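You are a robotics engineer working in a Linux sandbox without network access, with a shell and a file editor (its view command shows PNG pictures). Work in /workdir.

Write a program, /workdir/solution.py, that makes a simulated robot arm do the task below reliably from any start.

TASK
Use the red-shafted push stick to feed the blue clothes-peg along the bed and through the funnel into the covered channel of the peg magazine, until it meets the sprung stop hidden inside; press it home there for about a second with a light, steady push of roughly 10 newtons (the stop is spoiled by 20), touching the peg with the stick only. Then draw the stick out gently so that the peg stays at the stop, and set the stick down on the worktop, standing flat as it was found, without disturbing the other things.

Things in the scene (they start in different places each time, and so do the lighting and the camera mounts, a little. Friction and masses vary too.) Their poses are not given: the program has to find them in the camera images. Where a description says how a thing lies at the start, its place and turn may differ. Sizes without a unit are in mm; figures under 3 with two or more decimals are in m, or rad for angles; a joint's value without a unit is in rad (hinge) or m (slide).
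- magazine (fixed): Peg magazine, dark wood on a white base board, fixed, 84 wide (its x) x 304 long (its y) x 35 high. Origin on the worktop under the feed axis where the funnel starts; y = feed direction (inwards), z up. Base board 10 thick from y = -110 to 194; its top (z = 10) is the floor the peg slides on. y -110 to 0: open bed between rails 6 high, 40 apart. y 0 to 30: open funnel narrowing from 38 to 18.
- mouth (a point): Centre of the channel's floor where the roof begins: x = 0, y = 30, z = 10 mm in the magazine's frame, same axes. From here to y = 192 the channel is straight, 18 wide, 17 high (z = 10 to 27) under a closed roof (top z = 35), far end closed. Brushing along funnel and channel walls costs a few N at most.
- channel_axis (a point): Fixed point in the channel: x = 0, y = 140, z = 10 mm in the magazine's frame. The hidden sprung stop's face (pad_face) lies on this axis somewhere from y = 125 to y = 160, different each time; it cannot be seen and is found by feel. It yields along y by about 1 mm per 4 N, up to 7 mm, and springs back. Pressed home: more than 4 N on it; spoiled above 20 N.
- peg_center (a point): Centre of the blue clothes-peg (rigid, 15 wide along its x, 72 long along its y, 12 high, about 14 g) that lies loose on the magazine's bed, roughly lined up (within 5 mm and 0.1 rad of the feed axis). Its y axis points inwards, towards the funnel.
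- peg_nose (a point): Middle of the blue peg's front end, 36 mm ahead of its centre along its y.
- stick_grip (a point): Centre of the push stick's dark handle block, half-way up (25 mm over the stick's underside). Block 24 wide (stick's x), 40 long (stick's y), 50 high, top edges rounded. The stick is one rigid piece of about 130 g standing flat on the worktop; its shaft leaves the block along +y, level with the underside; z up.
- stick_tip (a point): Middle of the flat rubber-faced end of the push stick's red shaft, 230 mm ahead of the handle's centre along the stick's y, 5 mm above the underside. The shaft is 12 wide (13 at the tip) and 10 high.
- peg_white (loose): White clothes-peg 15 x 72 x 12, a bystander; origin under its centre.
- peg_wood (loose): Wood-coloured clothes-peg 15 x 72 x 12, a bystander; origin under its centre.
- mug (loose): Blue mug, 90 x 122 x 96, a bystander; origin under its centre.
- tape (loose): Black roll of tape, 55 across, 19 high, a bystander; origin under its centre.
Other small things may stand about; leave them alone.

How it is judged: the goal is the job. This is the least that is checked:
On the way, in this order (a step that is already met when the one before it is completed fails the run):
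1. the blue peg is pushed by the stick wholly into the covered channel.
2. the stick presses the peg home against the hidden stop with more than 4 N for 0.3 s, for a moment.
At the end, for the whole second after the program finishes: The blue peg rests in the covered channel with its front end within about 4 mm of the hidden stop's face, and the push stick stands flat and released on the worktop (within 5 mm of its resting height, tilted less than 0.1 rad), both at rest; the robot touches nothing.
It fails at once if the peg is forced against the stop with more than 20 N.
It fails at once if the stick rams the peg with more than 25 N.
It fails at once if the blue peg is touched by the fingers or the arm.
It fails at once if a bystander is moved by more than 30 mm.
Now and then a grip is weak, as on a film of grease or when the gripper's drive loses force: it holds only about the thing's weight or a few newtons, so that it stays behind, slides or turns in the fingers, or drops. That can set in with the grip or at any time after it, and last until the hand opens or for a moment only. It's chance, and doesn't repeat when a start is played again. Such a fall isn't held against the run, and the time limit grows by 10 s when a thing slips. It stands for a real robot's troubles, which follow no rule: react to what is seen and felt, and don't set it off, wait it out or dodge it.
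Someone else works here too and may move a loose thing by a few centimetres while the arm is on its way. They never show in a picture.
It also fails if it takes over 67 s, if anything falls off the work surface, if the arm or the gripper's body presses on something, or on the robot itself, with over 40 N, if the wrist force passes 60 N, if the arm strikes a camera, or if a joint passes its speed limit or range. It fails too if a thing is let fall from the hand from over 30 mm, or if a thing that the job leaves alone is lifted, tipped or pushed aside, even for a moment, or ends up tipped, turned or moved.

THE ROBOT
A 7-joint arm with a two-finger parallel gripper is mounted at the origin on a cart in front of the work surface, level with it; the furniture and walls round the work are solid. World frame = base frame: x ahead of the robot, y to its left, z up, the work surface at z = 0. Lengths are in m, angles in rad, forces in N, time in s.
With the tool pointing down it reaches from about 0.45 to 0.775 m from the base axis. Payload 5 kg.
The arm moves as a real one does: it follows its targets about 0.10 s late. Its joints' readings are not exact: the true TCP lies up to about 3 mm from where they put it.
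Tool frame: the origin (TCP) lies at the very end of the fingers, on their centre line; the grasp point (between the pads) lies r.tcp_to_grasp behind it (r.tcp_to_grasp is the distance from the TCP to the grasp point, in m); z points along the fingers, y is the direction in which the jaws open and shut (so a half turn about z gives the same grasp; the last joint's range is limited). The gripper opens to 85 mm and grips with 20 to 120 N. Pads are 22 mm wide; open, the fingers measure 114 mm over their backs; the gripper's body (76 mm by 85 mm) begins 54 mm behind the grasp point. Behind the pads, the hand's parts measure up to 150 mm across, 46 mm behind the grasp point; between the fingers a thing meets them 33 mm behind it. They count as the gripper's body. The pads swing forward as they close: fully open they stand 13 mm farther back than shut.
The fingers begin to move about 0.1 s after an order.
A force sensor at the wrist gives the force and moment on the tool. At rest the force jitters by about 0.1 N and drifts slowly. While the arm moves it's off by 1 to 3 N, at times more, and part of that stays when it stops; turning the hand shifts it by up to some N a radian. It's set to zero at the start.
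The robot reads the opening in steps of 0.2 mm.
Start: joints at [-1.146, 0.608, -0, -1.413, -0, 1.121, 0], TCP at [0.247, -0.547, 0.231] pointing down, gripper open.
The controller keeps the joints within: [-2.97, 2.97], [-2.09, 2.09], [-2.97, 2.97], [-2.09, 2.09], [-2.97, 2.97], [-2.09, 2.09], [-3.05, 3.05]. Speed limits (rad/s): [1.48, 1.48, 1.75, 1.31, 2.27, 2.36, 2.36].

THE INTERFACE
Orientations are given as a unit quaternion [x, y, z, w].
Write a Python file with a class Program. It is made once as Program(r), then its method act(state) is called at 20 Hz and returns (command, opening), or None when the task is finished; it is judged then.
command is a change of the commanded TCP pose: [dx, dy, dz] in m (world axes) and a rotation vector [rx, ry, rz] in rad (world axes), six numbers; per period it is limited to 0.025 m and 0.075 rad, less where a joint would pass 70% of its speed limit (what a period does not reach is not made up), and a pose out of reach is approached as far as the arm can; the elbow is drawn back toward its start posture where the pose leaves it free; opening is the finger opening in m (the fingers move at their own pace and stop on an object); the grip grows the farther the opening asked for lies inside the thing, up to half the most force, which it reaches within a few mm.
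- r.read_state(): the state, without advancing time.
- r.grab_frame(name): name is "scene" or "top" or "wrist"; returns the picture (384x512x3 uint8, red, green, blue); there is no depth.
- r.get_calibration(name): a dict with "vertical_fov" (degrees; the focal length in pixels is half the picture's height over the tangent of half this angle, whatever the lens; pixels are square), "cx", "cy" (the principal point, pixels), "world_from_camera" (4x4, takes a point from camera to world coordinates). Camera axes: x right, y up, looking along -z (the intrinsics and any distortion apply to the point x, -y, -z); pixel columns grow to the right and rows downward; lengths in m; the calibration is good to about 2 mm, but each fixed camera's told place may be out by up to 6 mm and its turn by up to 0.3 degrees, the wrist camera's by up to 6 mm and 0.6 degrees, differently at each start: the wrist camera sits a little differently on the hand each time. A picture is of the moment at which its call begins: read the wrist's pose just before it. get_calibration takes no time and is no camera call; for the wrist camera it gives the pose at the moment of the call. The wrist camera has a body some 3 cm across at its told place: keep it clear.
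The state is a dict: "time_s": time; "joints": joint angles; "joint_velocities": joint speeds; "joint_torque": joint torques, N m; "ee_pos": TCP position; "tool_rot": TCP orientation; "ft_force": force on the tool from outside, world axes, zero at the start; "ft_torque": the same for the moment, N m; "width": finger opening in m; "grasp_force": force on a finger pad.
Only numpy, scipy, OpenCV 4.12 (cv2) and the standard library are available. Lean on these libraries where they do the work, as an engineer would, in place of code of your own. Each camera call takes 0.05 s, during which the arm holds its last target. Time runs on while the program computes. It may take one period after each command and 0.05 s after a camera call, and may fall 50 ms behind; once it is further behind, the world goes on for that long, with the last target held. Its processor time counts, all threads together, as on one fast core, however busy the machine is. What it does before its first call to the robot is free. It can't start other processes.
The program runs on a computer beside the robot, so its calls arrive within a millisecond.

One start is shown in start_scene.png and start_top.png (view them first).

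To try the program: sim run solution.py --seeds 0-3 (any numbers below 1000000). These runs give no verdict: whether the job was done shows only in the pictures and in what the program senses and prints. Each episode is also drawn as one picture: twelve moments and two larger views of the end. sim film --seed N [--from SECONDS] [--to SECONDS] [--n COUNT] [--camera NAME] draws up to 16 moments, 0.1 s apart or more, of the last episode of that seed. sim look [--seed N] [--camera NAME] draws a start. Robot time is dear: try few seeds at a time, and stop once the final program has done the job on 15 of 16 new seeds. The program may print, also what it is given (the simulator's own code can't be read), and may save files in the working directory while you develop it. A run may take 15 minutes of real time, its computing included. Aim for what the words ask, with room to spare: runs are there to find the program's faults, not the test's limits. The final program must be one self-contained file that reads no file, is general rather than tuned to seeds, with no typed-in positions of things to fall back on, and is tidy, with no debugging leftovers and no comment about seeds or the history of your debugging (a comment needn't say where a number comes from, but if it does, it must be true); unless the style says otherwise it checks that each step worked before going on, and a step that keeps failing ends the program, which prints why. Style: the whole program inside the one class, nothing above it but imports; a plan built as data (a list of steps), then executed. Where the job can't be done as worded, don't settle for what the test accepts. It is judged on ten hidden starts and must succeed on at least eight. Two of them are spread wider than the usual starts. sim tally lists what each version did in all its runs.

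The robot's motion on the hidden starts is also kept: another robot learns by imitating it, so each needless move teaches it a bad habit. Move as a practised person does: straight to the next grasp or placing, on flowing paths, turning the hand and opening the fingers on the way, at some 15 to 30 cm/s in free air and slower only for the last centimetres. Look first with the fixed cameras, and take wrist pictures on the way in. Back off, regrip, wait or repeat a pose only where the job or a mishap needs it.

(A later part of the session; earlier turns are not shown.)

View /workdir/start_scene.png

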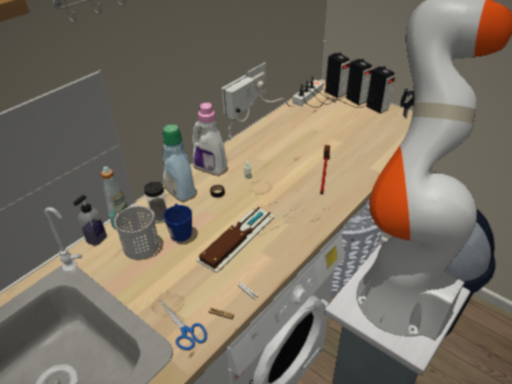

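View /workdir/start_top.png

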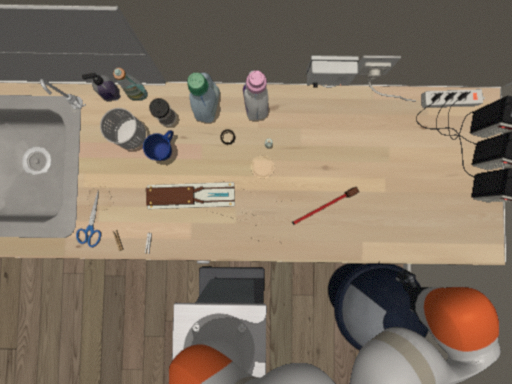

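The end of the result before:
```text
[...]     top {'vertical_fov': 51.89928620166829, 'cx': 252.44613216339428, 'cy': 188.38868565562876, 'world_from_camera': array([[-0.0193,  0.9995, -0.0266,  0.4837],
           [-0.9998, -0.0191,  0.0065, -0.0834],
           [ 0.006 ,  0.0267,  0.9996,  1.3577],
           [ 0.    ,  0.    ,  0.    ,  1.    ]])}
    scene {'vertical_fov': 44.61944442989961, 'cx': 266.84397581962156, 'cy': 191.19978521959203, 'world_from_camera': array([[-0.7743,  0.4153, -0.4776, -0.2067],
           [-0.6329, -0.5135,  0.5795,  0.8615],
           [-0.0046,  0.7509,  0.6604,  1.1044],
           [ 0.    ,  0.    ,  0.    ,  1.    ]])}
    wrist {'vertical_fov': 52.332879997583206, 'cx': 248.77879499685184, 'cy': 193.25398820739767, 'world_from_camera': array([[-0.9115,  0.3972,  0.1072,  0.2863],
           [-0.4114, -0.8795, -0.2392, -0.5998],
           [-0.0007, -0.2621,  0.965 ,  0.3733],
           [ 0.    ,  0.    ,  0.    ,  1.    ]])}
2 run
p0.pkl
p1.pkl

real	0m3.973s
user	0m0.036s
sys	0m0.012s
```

```bash
cd /workdir; python3 -c "
import cv2,numpy as np,pickle
out=[]
for k in (0,1):
  d=pickle.load(open(f'd/p{k}.pkl','rb'))
  print(d['top'][1],d['scene'][1],d['wrist'][1])
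  a=d['top'][0][110:260,130:380,::-1]; b=d['scene'][0][140:290,160:410,::-1]
  out.append(np.hstack([cv2.resize(x,None,fx=4,fy=4,interpolation=cv2.INTER_CUBIC) for x in (a,b)]))
cv2.imwrite('m.png',np.vstack(out))
o=[]
for i in range(1,7):
  im=cv2.imread(f'pics/look_{i}.png')[160:235,135:265]
  o.append(cv2.resize(im,None,fx=7,fy=7,interpolation=cv2.INTER_CUBIC))
cv2.imwrite('m2.png',np.vstack([np.hstack(o[i:i+2]) for i in (0,2,4)]))
"
```

View /workdir/m.png

View /workdir/m2.png

```text
{'vertical_fov': 51.89928620166829, 'cx': 252.44613216339428, 'cy': 188.38868565562876, 'world_from_camera': array([[-0.019315  ,  0.99946007, -0.02658015,  0.4837244 ],
       [-0.99979539, -0.01914805,  0.00652117, -0.08335033],
       [ 0.00600869,  0.02670067,  0.99962541,  1.35769665],
       [ 0.        ,  0.        ,  0.        ,  1.        ]])} {'vertical_fov': 44.61944442989961, 'cx': 266.84397581962156, 'cy': 191.19978521959203, 'world_from_camera': array([[-0.77426065,  0.41527739, -0.47756164, -0.20670775],
       [-0.63285007, -0.51353782,  0.57946501,  0.86147975],
       [-0.00460724,  0.75088188,  0.66042045,  1.10438865],
       [ 0.        ,  0.        ,  0.        ,  1.        ]])} {'vertical_fov': 52.332879997583206, 'cx': 248.77879499685184, 'cy': 193.25398820739767, 'world_from_camera': array([[-9.11455576e-01,  3.97173469e-01,  1.07247234e-01,
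         2.86264214e-01],
       [-4.11397955e-01, -8.79510887e-01, -2.39190973e-01,
        -5.99836256e-01],
       [-6.75198873e-04, -2.62133239e-01,  9.65031455e-01,
         3.73312112e-01],
       [ 0.00000000e+00,  0.00000000e+00,  0.00000000e+00,
         1.00000000e+00]])}
{'vertical_fov': 51.89928620166829, 'cx': 252.44613216339428, 'cy': 188.38868565562876, 'world_from_camera': array([[ 2.69093753e-03,  9.98687224e-01, -5.11525815e-02,
         4.83948166e-01],
       [-9.99995340e-01,  2.76116275e-03,  1.30224063e-03,
        -7.26597392e-02],
       [ 1.44177168e-03,  5.11488389e-02,  9.98690001e-01,
         1.36218040e+00],
       [ 0.00000000e+00,  0.00000000e+00,  0.00000000e+00,
         1.00000000e+00]])} {'vertical_fov': 44.61944442989961, 'cx': 266.84397581962156, 'cy': 191.19978521959203, 'world_from_camera': array([[-0.79937376,  0.38518899, -0.46111932, -0.22287886],
       [-0.60050146, -0.53772069,  0.59182299,  0.84309491],
       [-0.0199897 ,  0.7499906 ,  0.66114636,  1.10171951],
       [ 0.        ,  0.        ,  0.        ,  1.        ]])} {'vertical_fov': 52.332879997583206, 'cx': 248.77879499685184, 'cy': 193.25398820739767, 'world_from_camera': array([[-9.11455576e-01,  3.97173469e-01,  1.07247234e-01,
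         2.86260636e-01],
       [-4.11397955e-01, -8.79510887e-01, -2.39190973e-01,
        -5.99837542e-01],
       [-6.75198873e-04, -2.62133239e-01,  9.65031455e-01,
         3.73318275e-01],
       [ 0.00000000e+00,  0.00000000e+00,  0.00000000e+00,
         1.00000000e+00]])}
```

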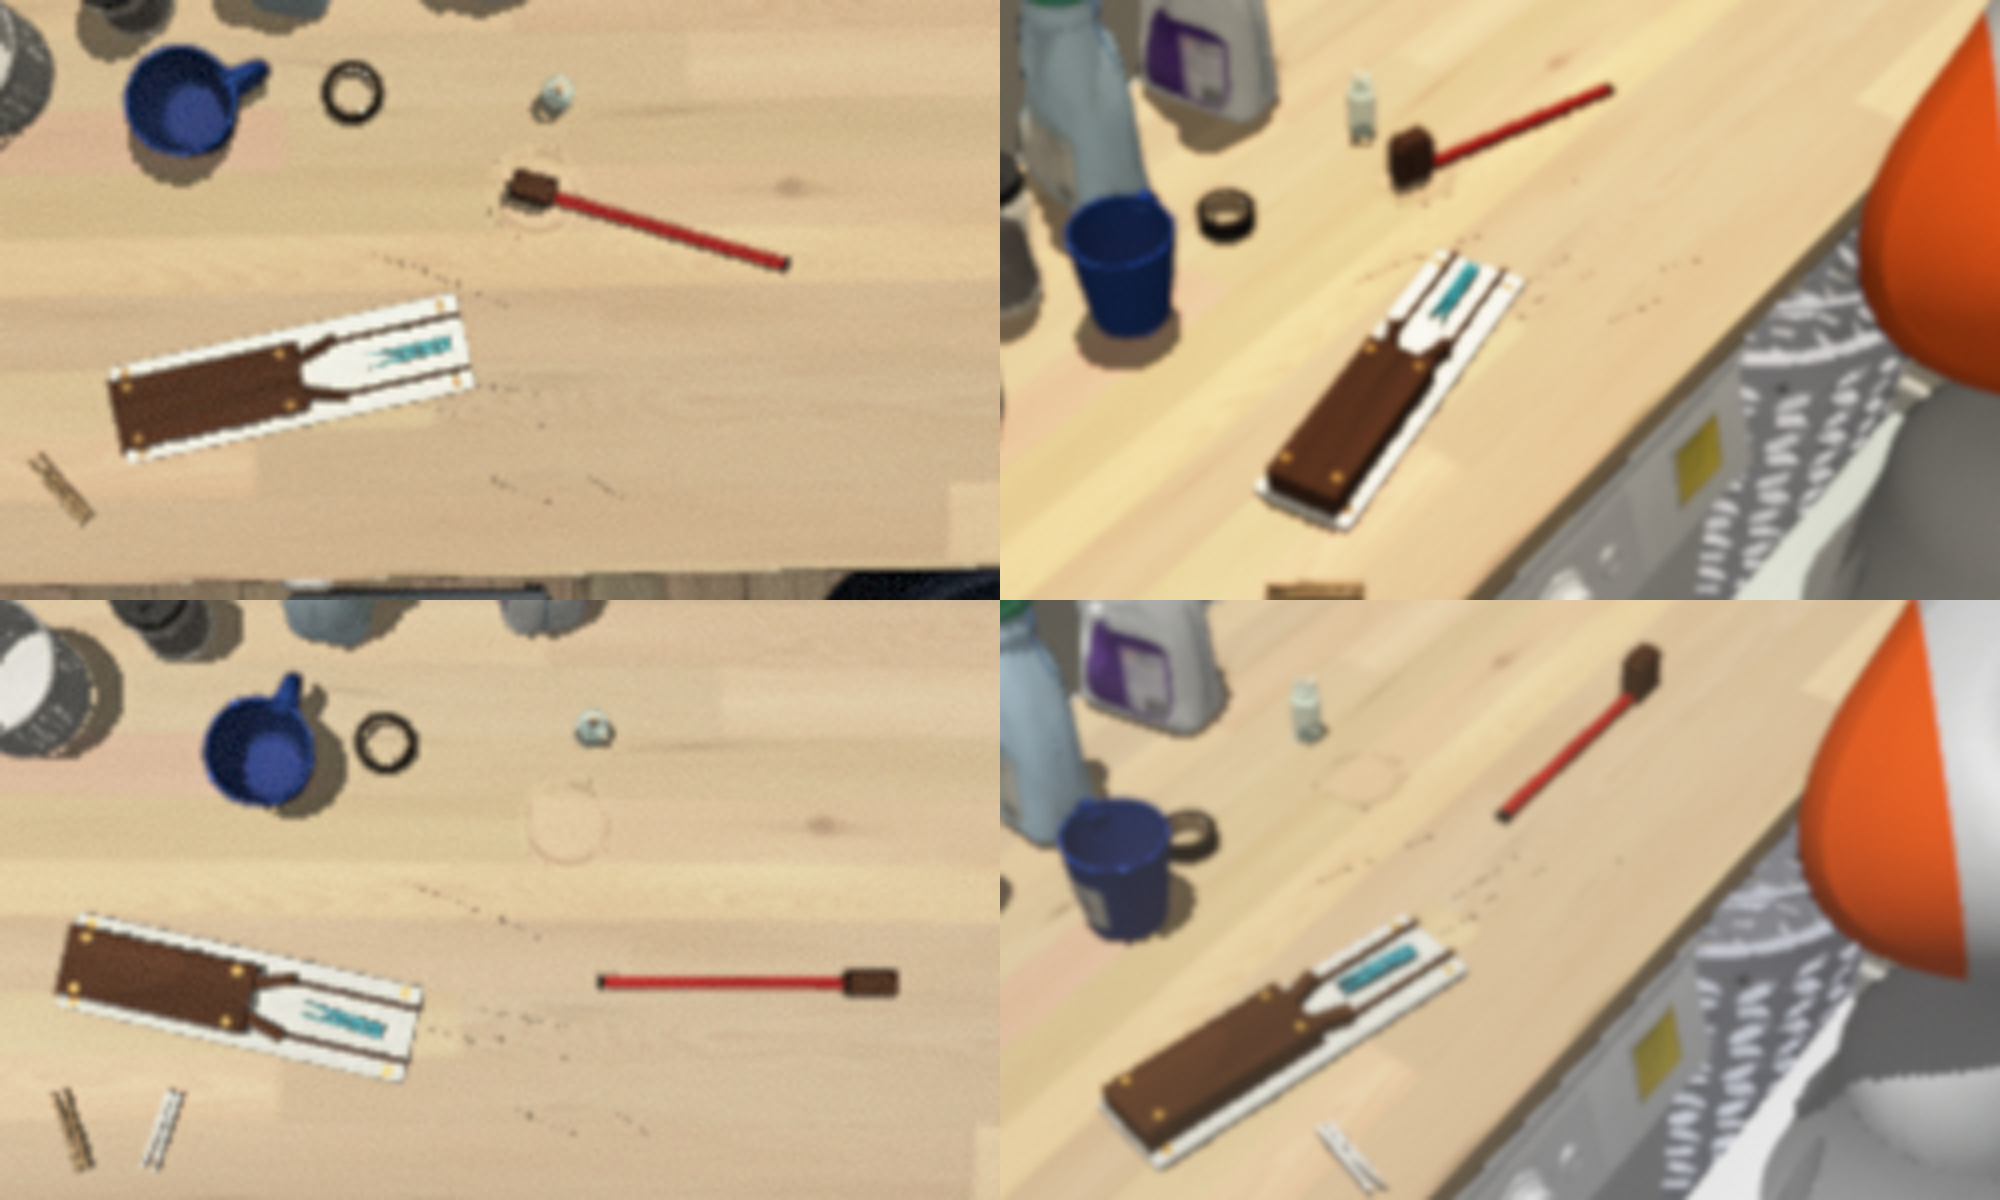

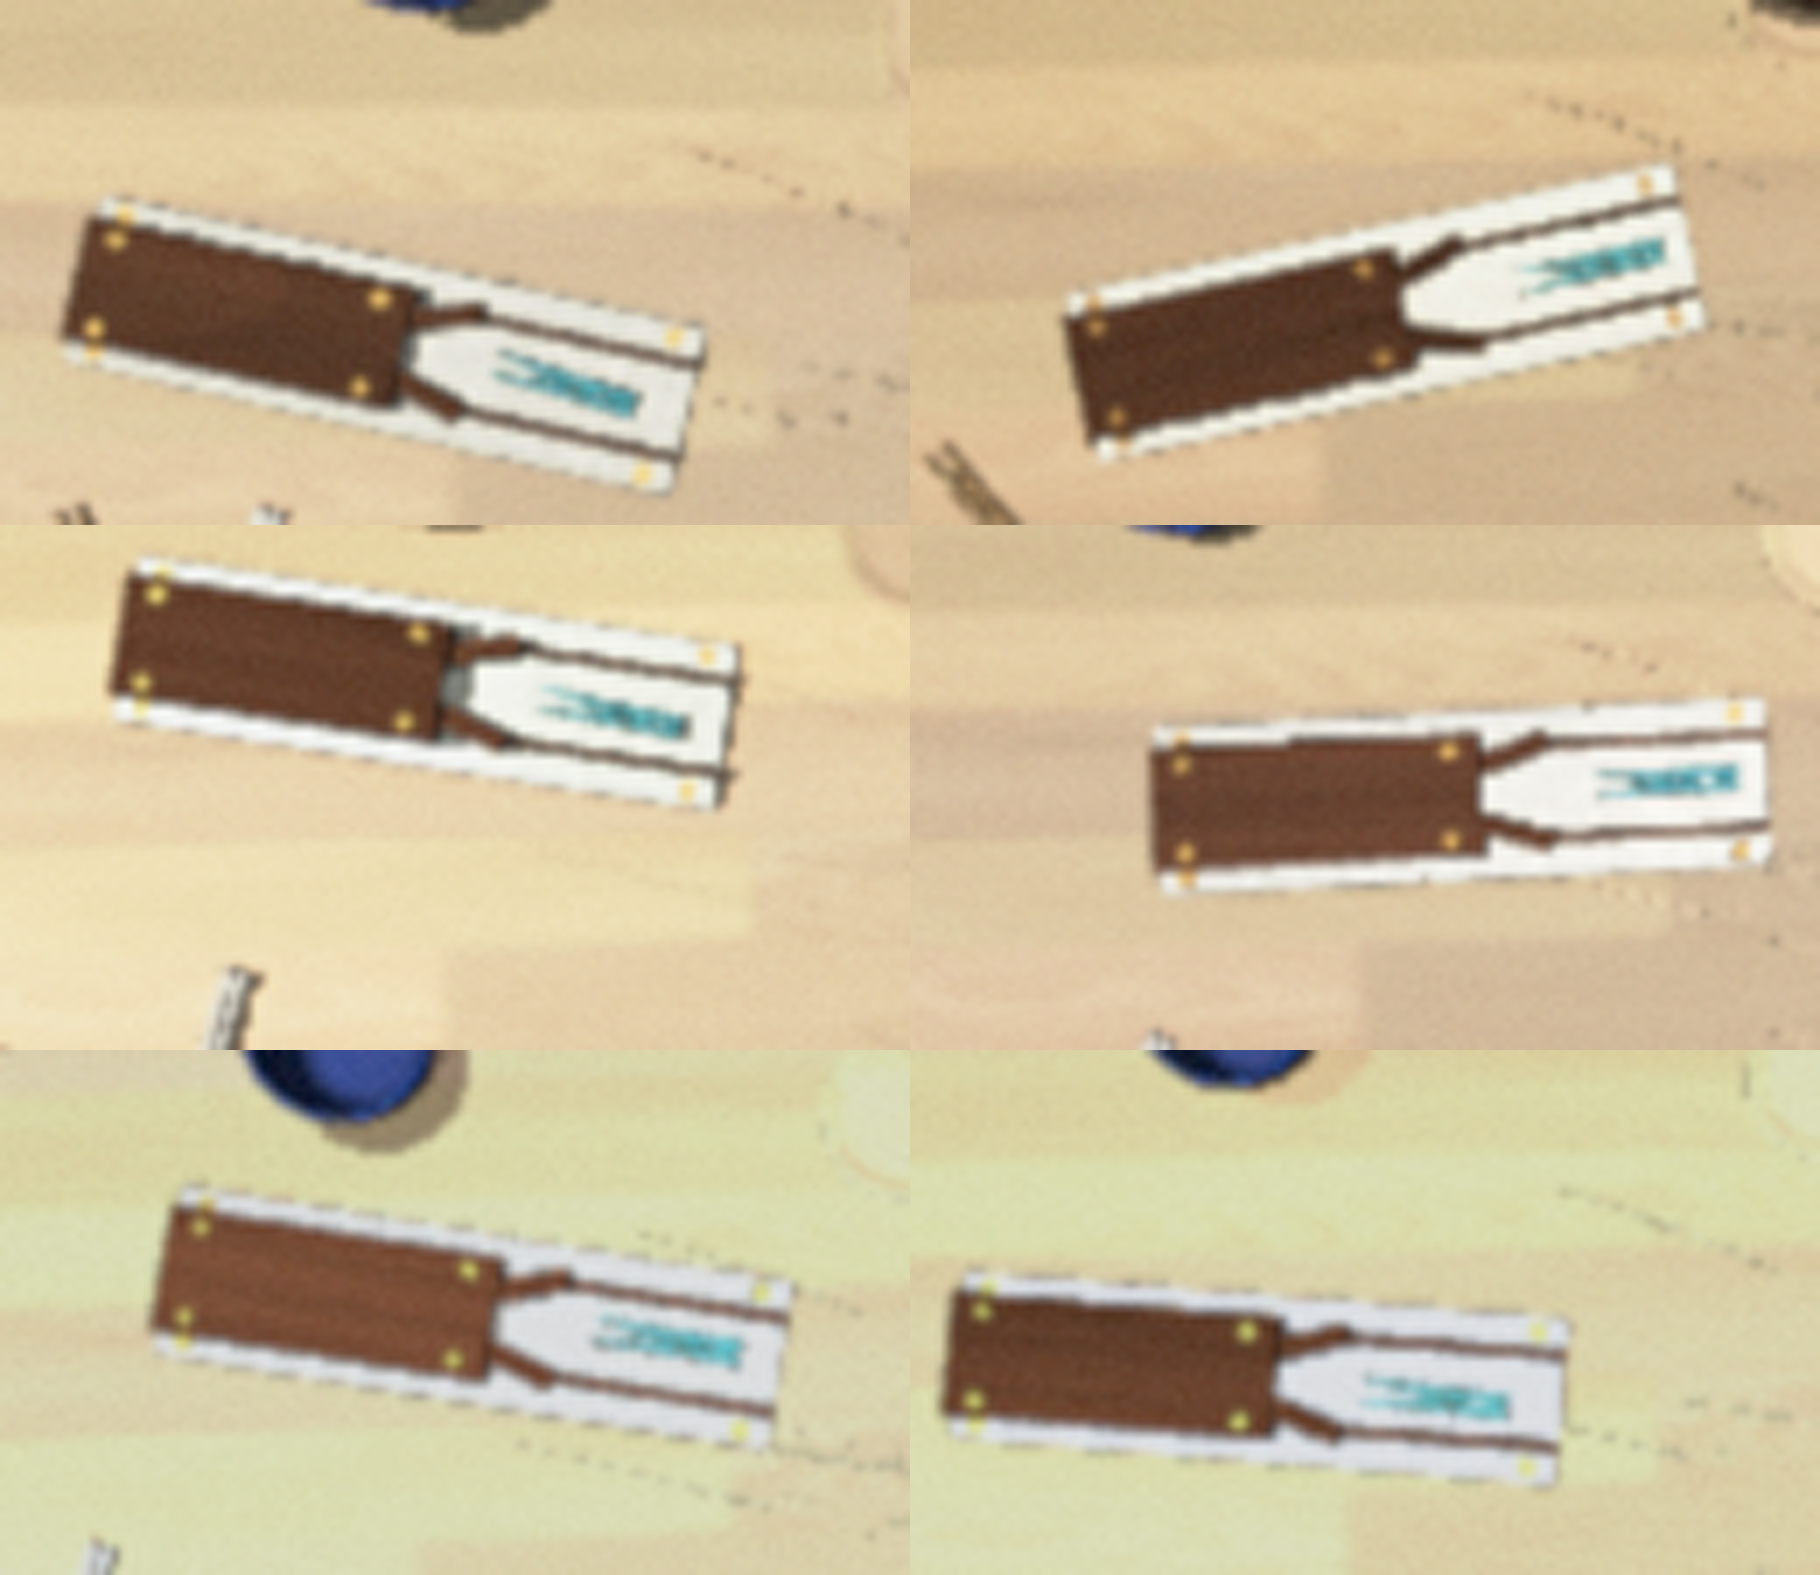

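```bash
cd /workdir; cat > proto.py <<'E'
import cv2,numpy as np,pickle,time
from scipy.spatial.transform import Rotation as Rot
np.set_printoptions(precision=4,suppress=True,linewidth=160)
def cam(c):
    f=192/np.tan(np.radians(c['vertical_fov'])/2)
    K=np.array([[f,0,c['cx']],[0,f,c['cy']],[0,0,1]])
    return K@np.diag([1,-1,-1])@np.linalg.inv(c['world_from_camera'])[:3]
def proj(P,X):
    h=X@P[:,:3].T+P[:,3]; return h[...,:2]/h[...,2:]
def back(P,uv,z):
    H=np.c_[P[:,0],P[:,1],P[:,2]*z+P[:,3]]
    h=np.c_[uv,np.ones(len(uv))]@np.linalg.inv(H).T
    return h[:,:2]/h[:,2:]
if __name__=='__main__':
  out=[]
  for k in (0,1):
    d=pickle.load(open(f'd/p{k}.pkl','rb'))
    im,c=d['top'];P=cam(c)
    f=im.astype(np.float32)
    R,G,B=f[...,0],f[...,1],f[...,2]
    m=((R>1.3*G)&(R<2.2*G)&(R<150)&(R>40)).astype(np.uint8)
    m=cv2.morphologyEx(m,cv2.MORPH_OPEN,np.ones((5,5)))
    n,l,s,ce=cv2.connectedComponentsWithStats(m)
    for i in range(1,n):
        xy=back(P,np.argwhere(l==i)[:,::-1],.035)
        (cx,cy),(w,h),a=cv2.minAreaRect(xy.astype(np.float32))
        if s[i,4]>300 and cx>.3:
            print(cx,cy,w,h,a)
            a=np.radians(a if w>h else a+90); u=np.array([np.cos(a),np.sin(a)]); u*=np.sign(u[1])
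            o=np.array([cx,cy])-u*.112; print(o,u)
            for nm in ('top','scene'):
              for z in (.035,.012):
                gy,gx=np.meshgrid(np.arange(-130,210,.2),np.arange(-55,55,.2))
                X=np.dstack([o[0]+(gy*u[0]+gx*u[1])/1e3,o[1]+(gy*u[1]-gx*u[0])/1e3,0*gx+z])
                uv=proj(cam(d[nm][1]),X).astype(np.float32)
                r=cv2.remap(d[nm][0],uv[...,0],uv[...,1],cv2.INTER_CUBIC)[...,::-1].copy()
                for y in (-110,0,30,194): r[:,(y+130)*5]=(0,255,0)
                for x in (-42,-30,-20,0,20,30,42): r[(x+55)*5]=(255,0,0)
                if nm=='top': out.append(r)
    for nm in ('top','scene'):
        print(nm, 'reddest',d[nm][0].reshape(-1,3)[np.argsort(-(d[nm][0][...,0].astype(float)-2*d[nm][0][...,1]+0*d[nm][0][...,2]).ravel())[:3]])
  cv2.imwrite('m.png',np.vstack(out))
E
python3 proto.py
```

View /workdir/m.png

```text
0.4557545781135559 0.14624395966529846 0.05492385849356651 0.15645860135555267 11.006210327148438
[0.4771 0.0363] [-0.1909  0.9816]
top reddest [[232 129  87]
 [230 129  87]
 [228 130 106]]
scene reddest [[213 128  91]
 [216 131  94]
 [216 131  92]]
0.49779871106147766 0.20626041293144226 0.1597476601600647 0.055606286972761154 77.64912414550781
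[0.4738 0.0969] [0.2139 0.9769]
top reddest [[247 129  95]
 [244 129  93]
 [248 133  97]]
scene reddest [[229 130  92]
 [229 131  94]
 [230 132  94]]
```

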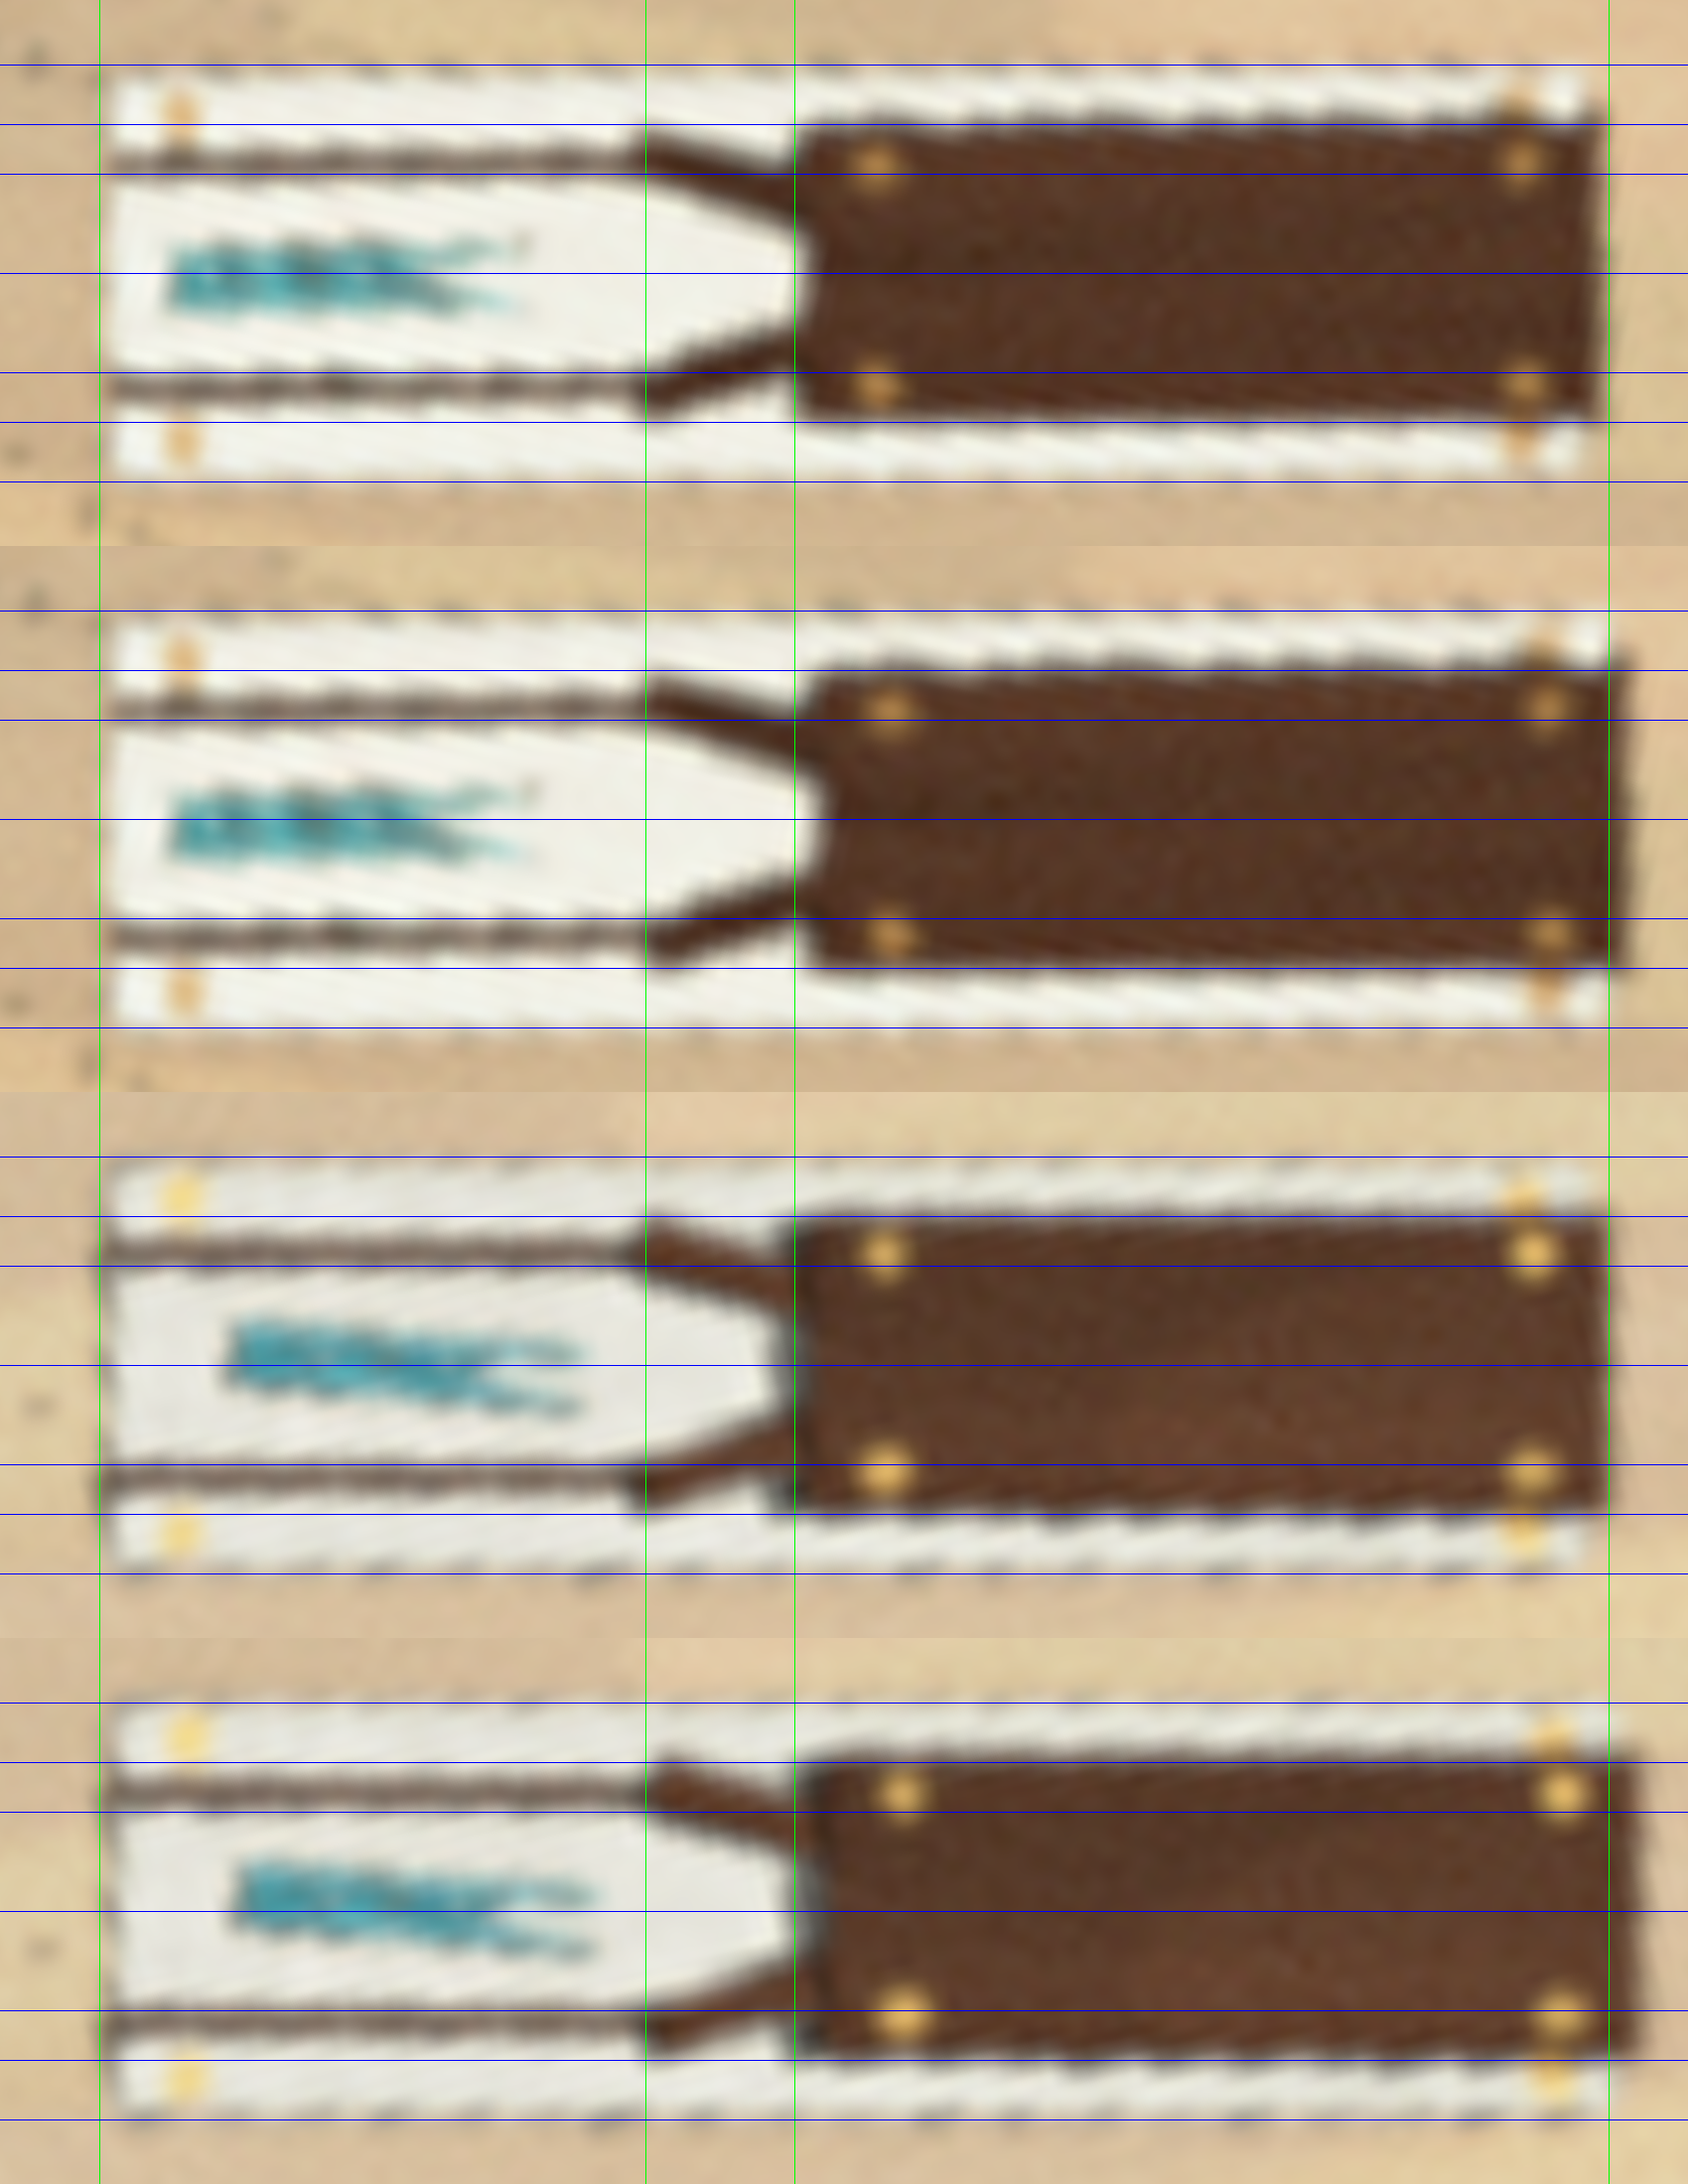

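```bash
cd /workdir; cat > exp.py <<'E'
import numpy as np, cv2, pickle, sys
sys.path.insert(0,'/workdir')
from proto import cam,proj,back
from scipy.spatial.transform import Rotation as Rot
class Program:
    def __init__(s,r):
        s.r=r; s.st=r.read_state(); s.log=[]; s.pics=[]
        s.q=np.r_[s.st['ee_pos'],s.st['joints'][0]]; s.g=s.run(); s.open=.085; s.tag=''
    def act(s,st):
        s.st=st; s.log.append((s.tag,s.q.copy(),st)); return next(s.g,None)
    def pic(s,n):
        st=s.r.read_state(); c=s.r.get_calibration(n); im=s.r.grab_frame(n); s.pics.append((s.tag,n,im,c,st)); return im,cam(c)
    def go(s,q,T):
        q0=s.q.copy(); n=int(T/.05)
        for i in range(1,n+1):
            t=i/n; x=q0+(q-q0)*(3*t*t-2*t**3); d=x-s.q; s.q=x
            yield np.r_[d[:3],0,0,d[3]],s.open
    def stick(s,im,P,z):
        f=im.astype(np.float32);R,G,B=f[...,0],f[...,1],f[...,2]
        m=((R>2*G)&(R>80)&(B>.6*G)).astype(np.uint8)
        n,l,st,ce=cv2.connectedComponentsWithStats(m); best=None
        for i in range(1,n):
            if st[i,4]<40: continue
            xy=back(P,np.argwhere(l==i)[:,::-1],z); c=xy.mean(0); w,v=np.linalg.eigh(np.cov(xy.T)); L=np.sqrt(12*w)
            if .17<L[1]<.24 and L[0]<.02: best=c,v[:,1]
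        return best
    def run(s):
        im,P=s.pic('top'); s.pic('scene')
        c,u=s.stick(im,P,.008)
        g=cv2.blur(im[...,1],(3,3)); v=[g[tuple(np.round(proj(P,np.r_[c-k*u*.123,.04])[::-1]).astype(int))] for k in (1,-1)]
        if v[1]<v[0]: u=-u
        h=c-u*.1225; yaw=np.arctan2(u[1],u[0])
        f=im.astype(np.float32);R,G,B=f[...,0],f[...,1],f[...,2]
        m=cv2.morphologyEx(((R>1.3*G)&(R<2.2*G)&(R<150)&(R>40)).astype(np.uint8),cv2.MORPH_OPEN,np.ones((5,5)))
        n,l,st,ce=cv2.connectedComponentsWithStats(m)
        for i in range(1,n):
            xy=back(P,np.argwhere(l==i)[:,::-1],.035); cc=xy.mean(0)
            if st[i,4]>300 and cc[0]>.3:
                w,v=np.linalg.eigh(np.cov(xy.T)); a=v[:,1]*np.sign(v[1,1]); o=cc-a*.112
        my=np.arctan2(a[1],a[0]); flip=np.pi if abs(yaw-1.57)>.5 else 0
        ty=(yaw-flip+1+np.pi)%(2*np.pi)-np.pi-1
        print(h,yaw,o,my,flip,ty)
        s.tag='app'; yield from s.go(np.r_[h,.15,ty],2.6); s.pic('wrist')
        yield from s.go(np.r_[h,.10,ty],.5); s.pic('wrist')
        yield from s.go(np.r_[h,.06,ty],.5); s.pic('wrist')
        yield from s.go(np.r_[h,.008,ty],.7); yield from s.go(s.q,.2); s.pic('wrist')
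        s.tag='close'; s.open=0.0; yield from s.go(s.q,1.2); s.pic('wrist')
        s.tag='lift'; yield from s.go(np.r_[h,.033,ty],.6); s.pic('wrist')
        s.tag='carry'; tip=lambda y,z:np.r_[o+a*(y-.23),z+.008,my-flip]
        yield from s.go(tip(-.125,.025),2.5); yield from s.go(tip(-.115,.0135),.5); yield from s.go(s.q,.3)
        for n in ('top','scene','wrist'): s.pic(n)
        s.tag='feed'
        for y in (-.05,0,.04):
            yield from s.go(tip(y,.0135),1.2)
            for n in ('top','scene','wrist'): s.pic(n)
        s.tag='seek'; yield from s.go(s.q,.3); f0=s.st['ft_force']
        for i in range(140):
            F=-(s.st['ft_force']-f0)[:2]@a
            d=np.clip((10-F)/4000*.2,-.0005,.0005); yield from s.go(s.q+np.r_[a*d,0,0],.0501)
            if F>9.3: break
        s.tag='press'; yield from s.go(s.q,1.); s.pic('wrist'); s.pic('top'); s.pic('scene')
        s.tag='out'; yield from s.go(tip(-.13,.0135),2.5)
        s.tag='down'; yield from s.go(tip(-.13,0.0),1); yield from s.go(s.q,.3); s.pic('wrist')
        s.tag='open'; s.open=.06; yield from s.go(s.q,.8); yield from s.go(s.q+[0,0,.08,0],.7)
        pickle.dump((s.log,s.pics,dict(o=o,a=a,h=h,yaw=yaw,flip=flip)),open(f'/workdir/d/e{int(flip>0)}.pkl','wb'))
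E
time sim run exp.py --seeds 0; sim run exp.py --seeds 3; ls pics
```

```text
seed 0: ran (27.8 s)
  peaks (forces smoothed over 0.04 s; joint_speed as a share of its limit): {'wrist_N': 11.57, 'joint_speed': 0.46}
  printed:
    [ 0.495  -0.3904] 1.5650044778950545 [0.4734 0.0969] 1.3535980211981533 0 1.5650044778950543
seed 0 drawn, picture: /workdir/pics/film_3_0.png
1 run
seed 3: ran (27.35 s)
  peaks (forces smoothed over 0.04 s; joint_speed as a share of its limit): {'wrist_N': 24.03, 'joint_speed': 0.27}; upsets: ['stick was moved 25 mm at 1.5 s']
  printed:
    [ 0.6381 -0.2723] 2.7502504428332024 [0.5012 0.0055] 1.5990386339523688 3.141592653589793 -0.3913422107565907
seed 3 drawn, picture: /workdir/pics/film_4_3.png
1 run
film_3_0.png
film_4_3.png
look_1.png
look_2.png
look_3.png
look_4.png
look_5.png
look_6.png
look_7.png
look_8.png

real	0m42.660s
user	0m0.039s
sys	0m0.008s
```

View /workdir/pics/film_3_0.png

```bash
cd /workdir; python3 -c "import matplotlib; print(matplotlib.__version__)"; python3 -c "
import cv2,numpy as np,pickle
for k in (0,1):
  log,pics,info=pickle.load(open(f'd/e{k}.pkl','rb'))
  W=[p[2][...,::-1] for p in pics if p[1]=='wrist']; print(len(W))
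  cv2.imwrite(f'w{k}.png',np.vstack([np.hstack(W[i:i+4]) for i in (0,4,8)]))
"
```

View /workdir/w0.png

View /workdir/w1.png

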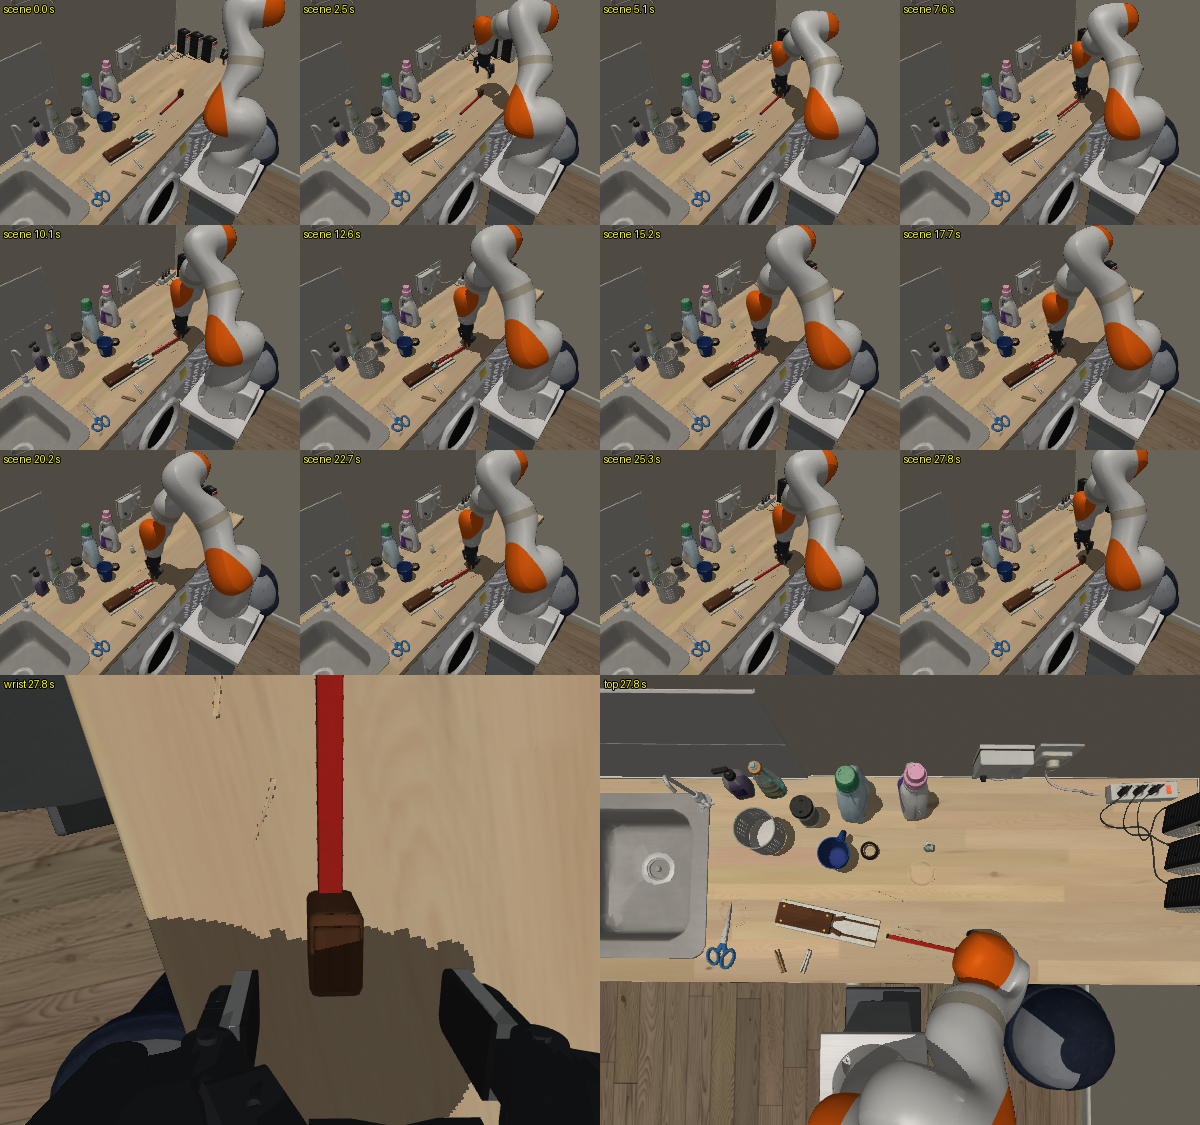

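```text
12
12
Traceback (most recent call last):
  File "<string>", line 1, in <module>
    import matplotlib; print(matplotlib.__version__)
    ^^^^^^^^^^^^^^^^^
ModuleNotFoundError: No module named 'matplotlib'
```

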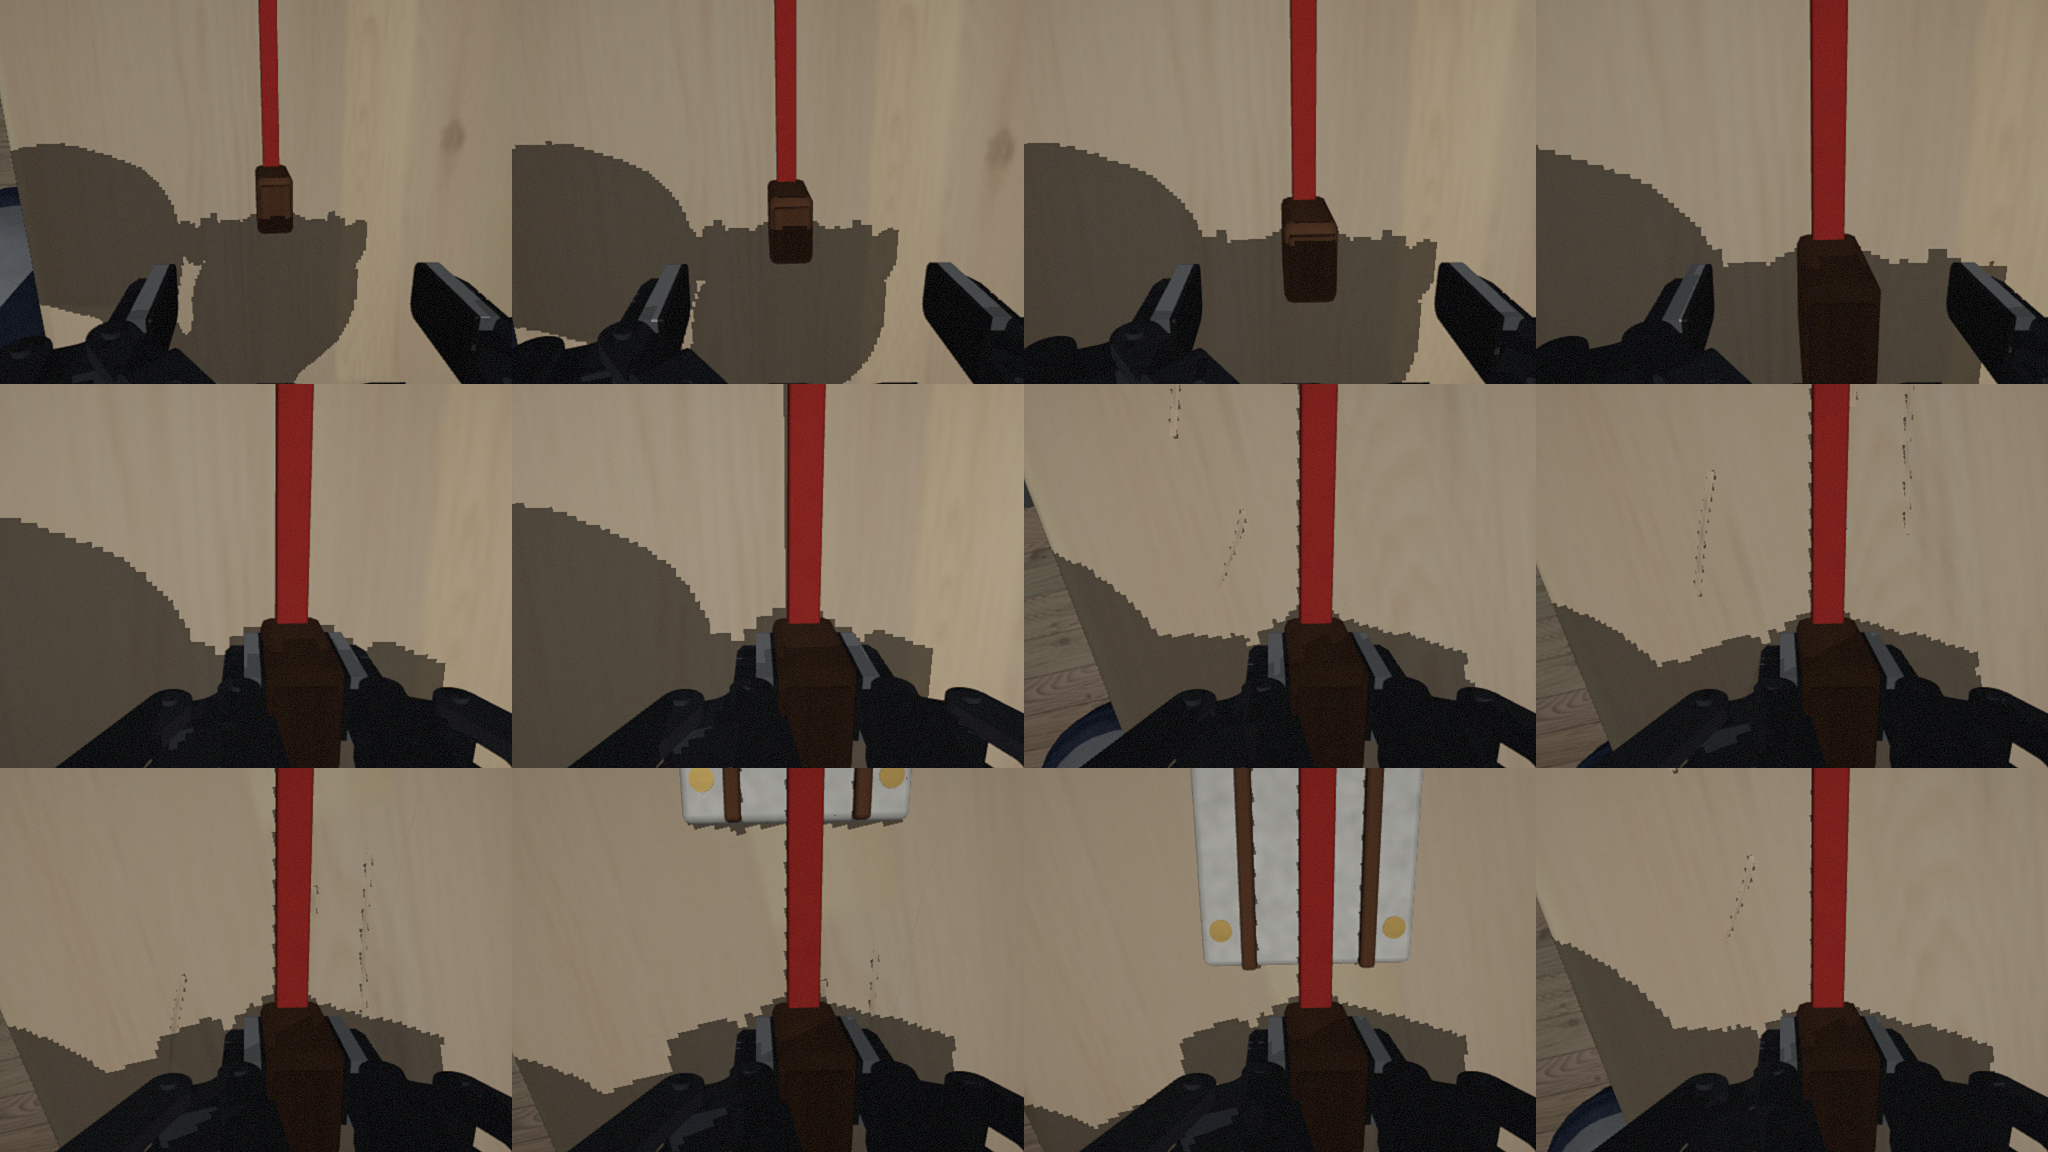

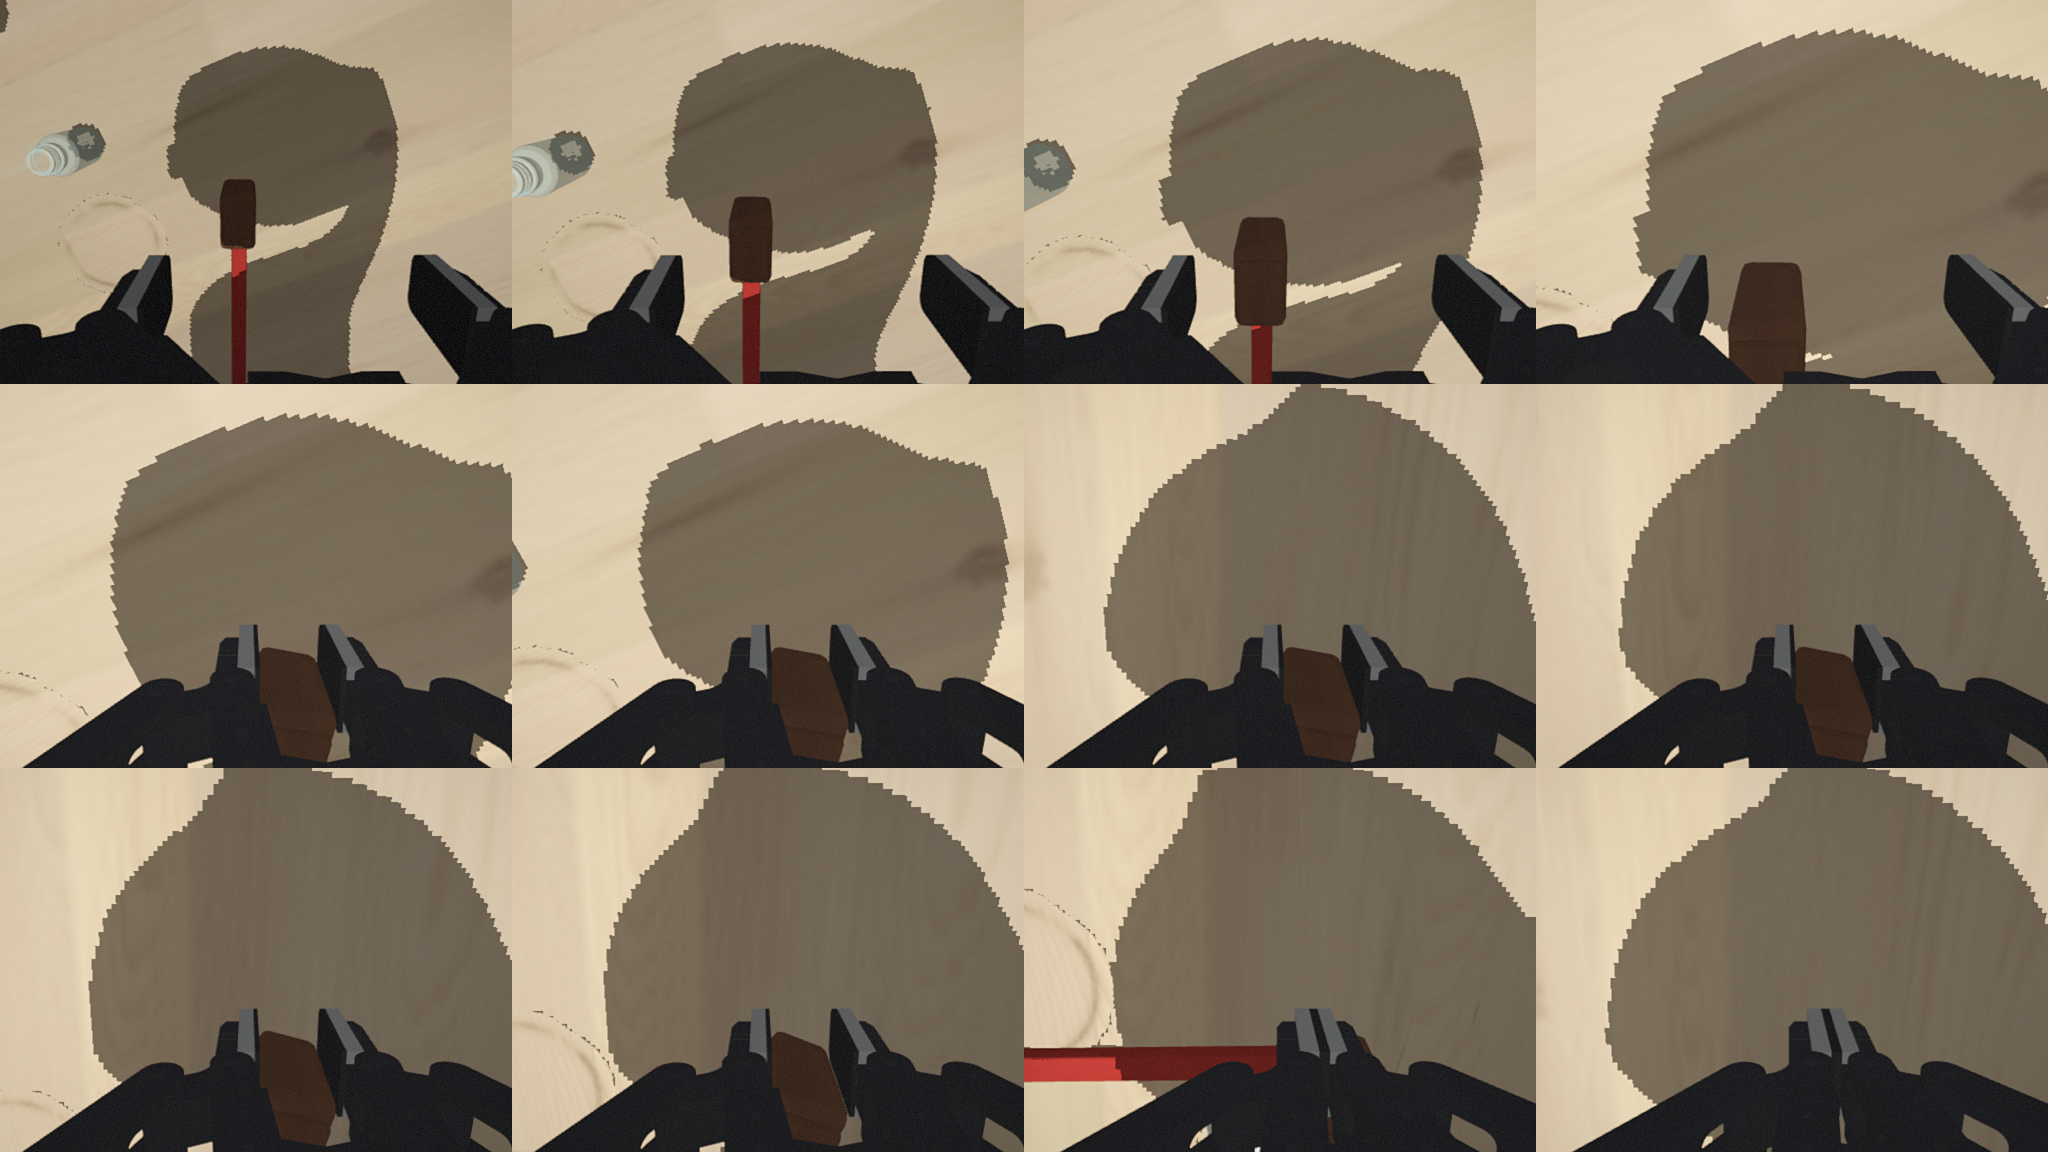

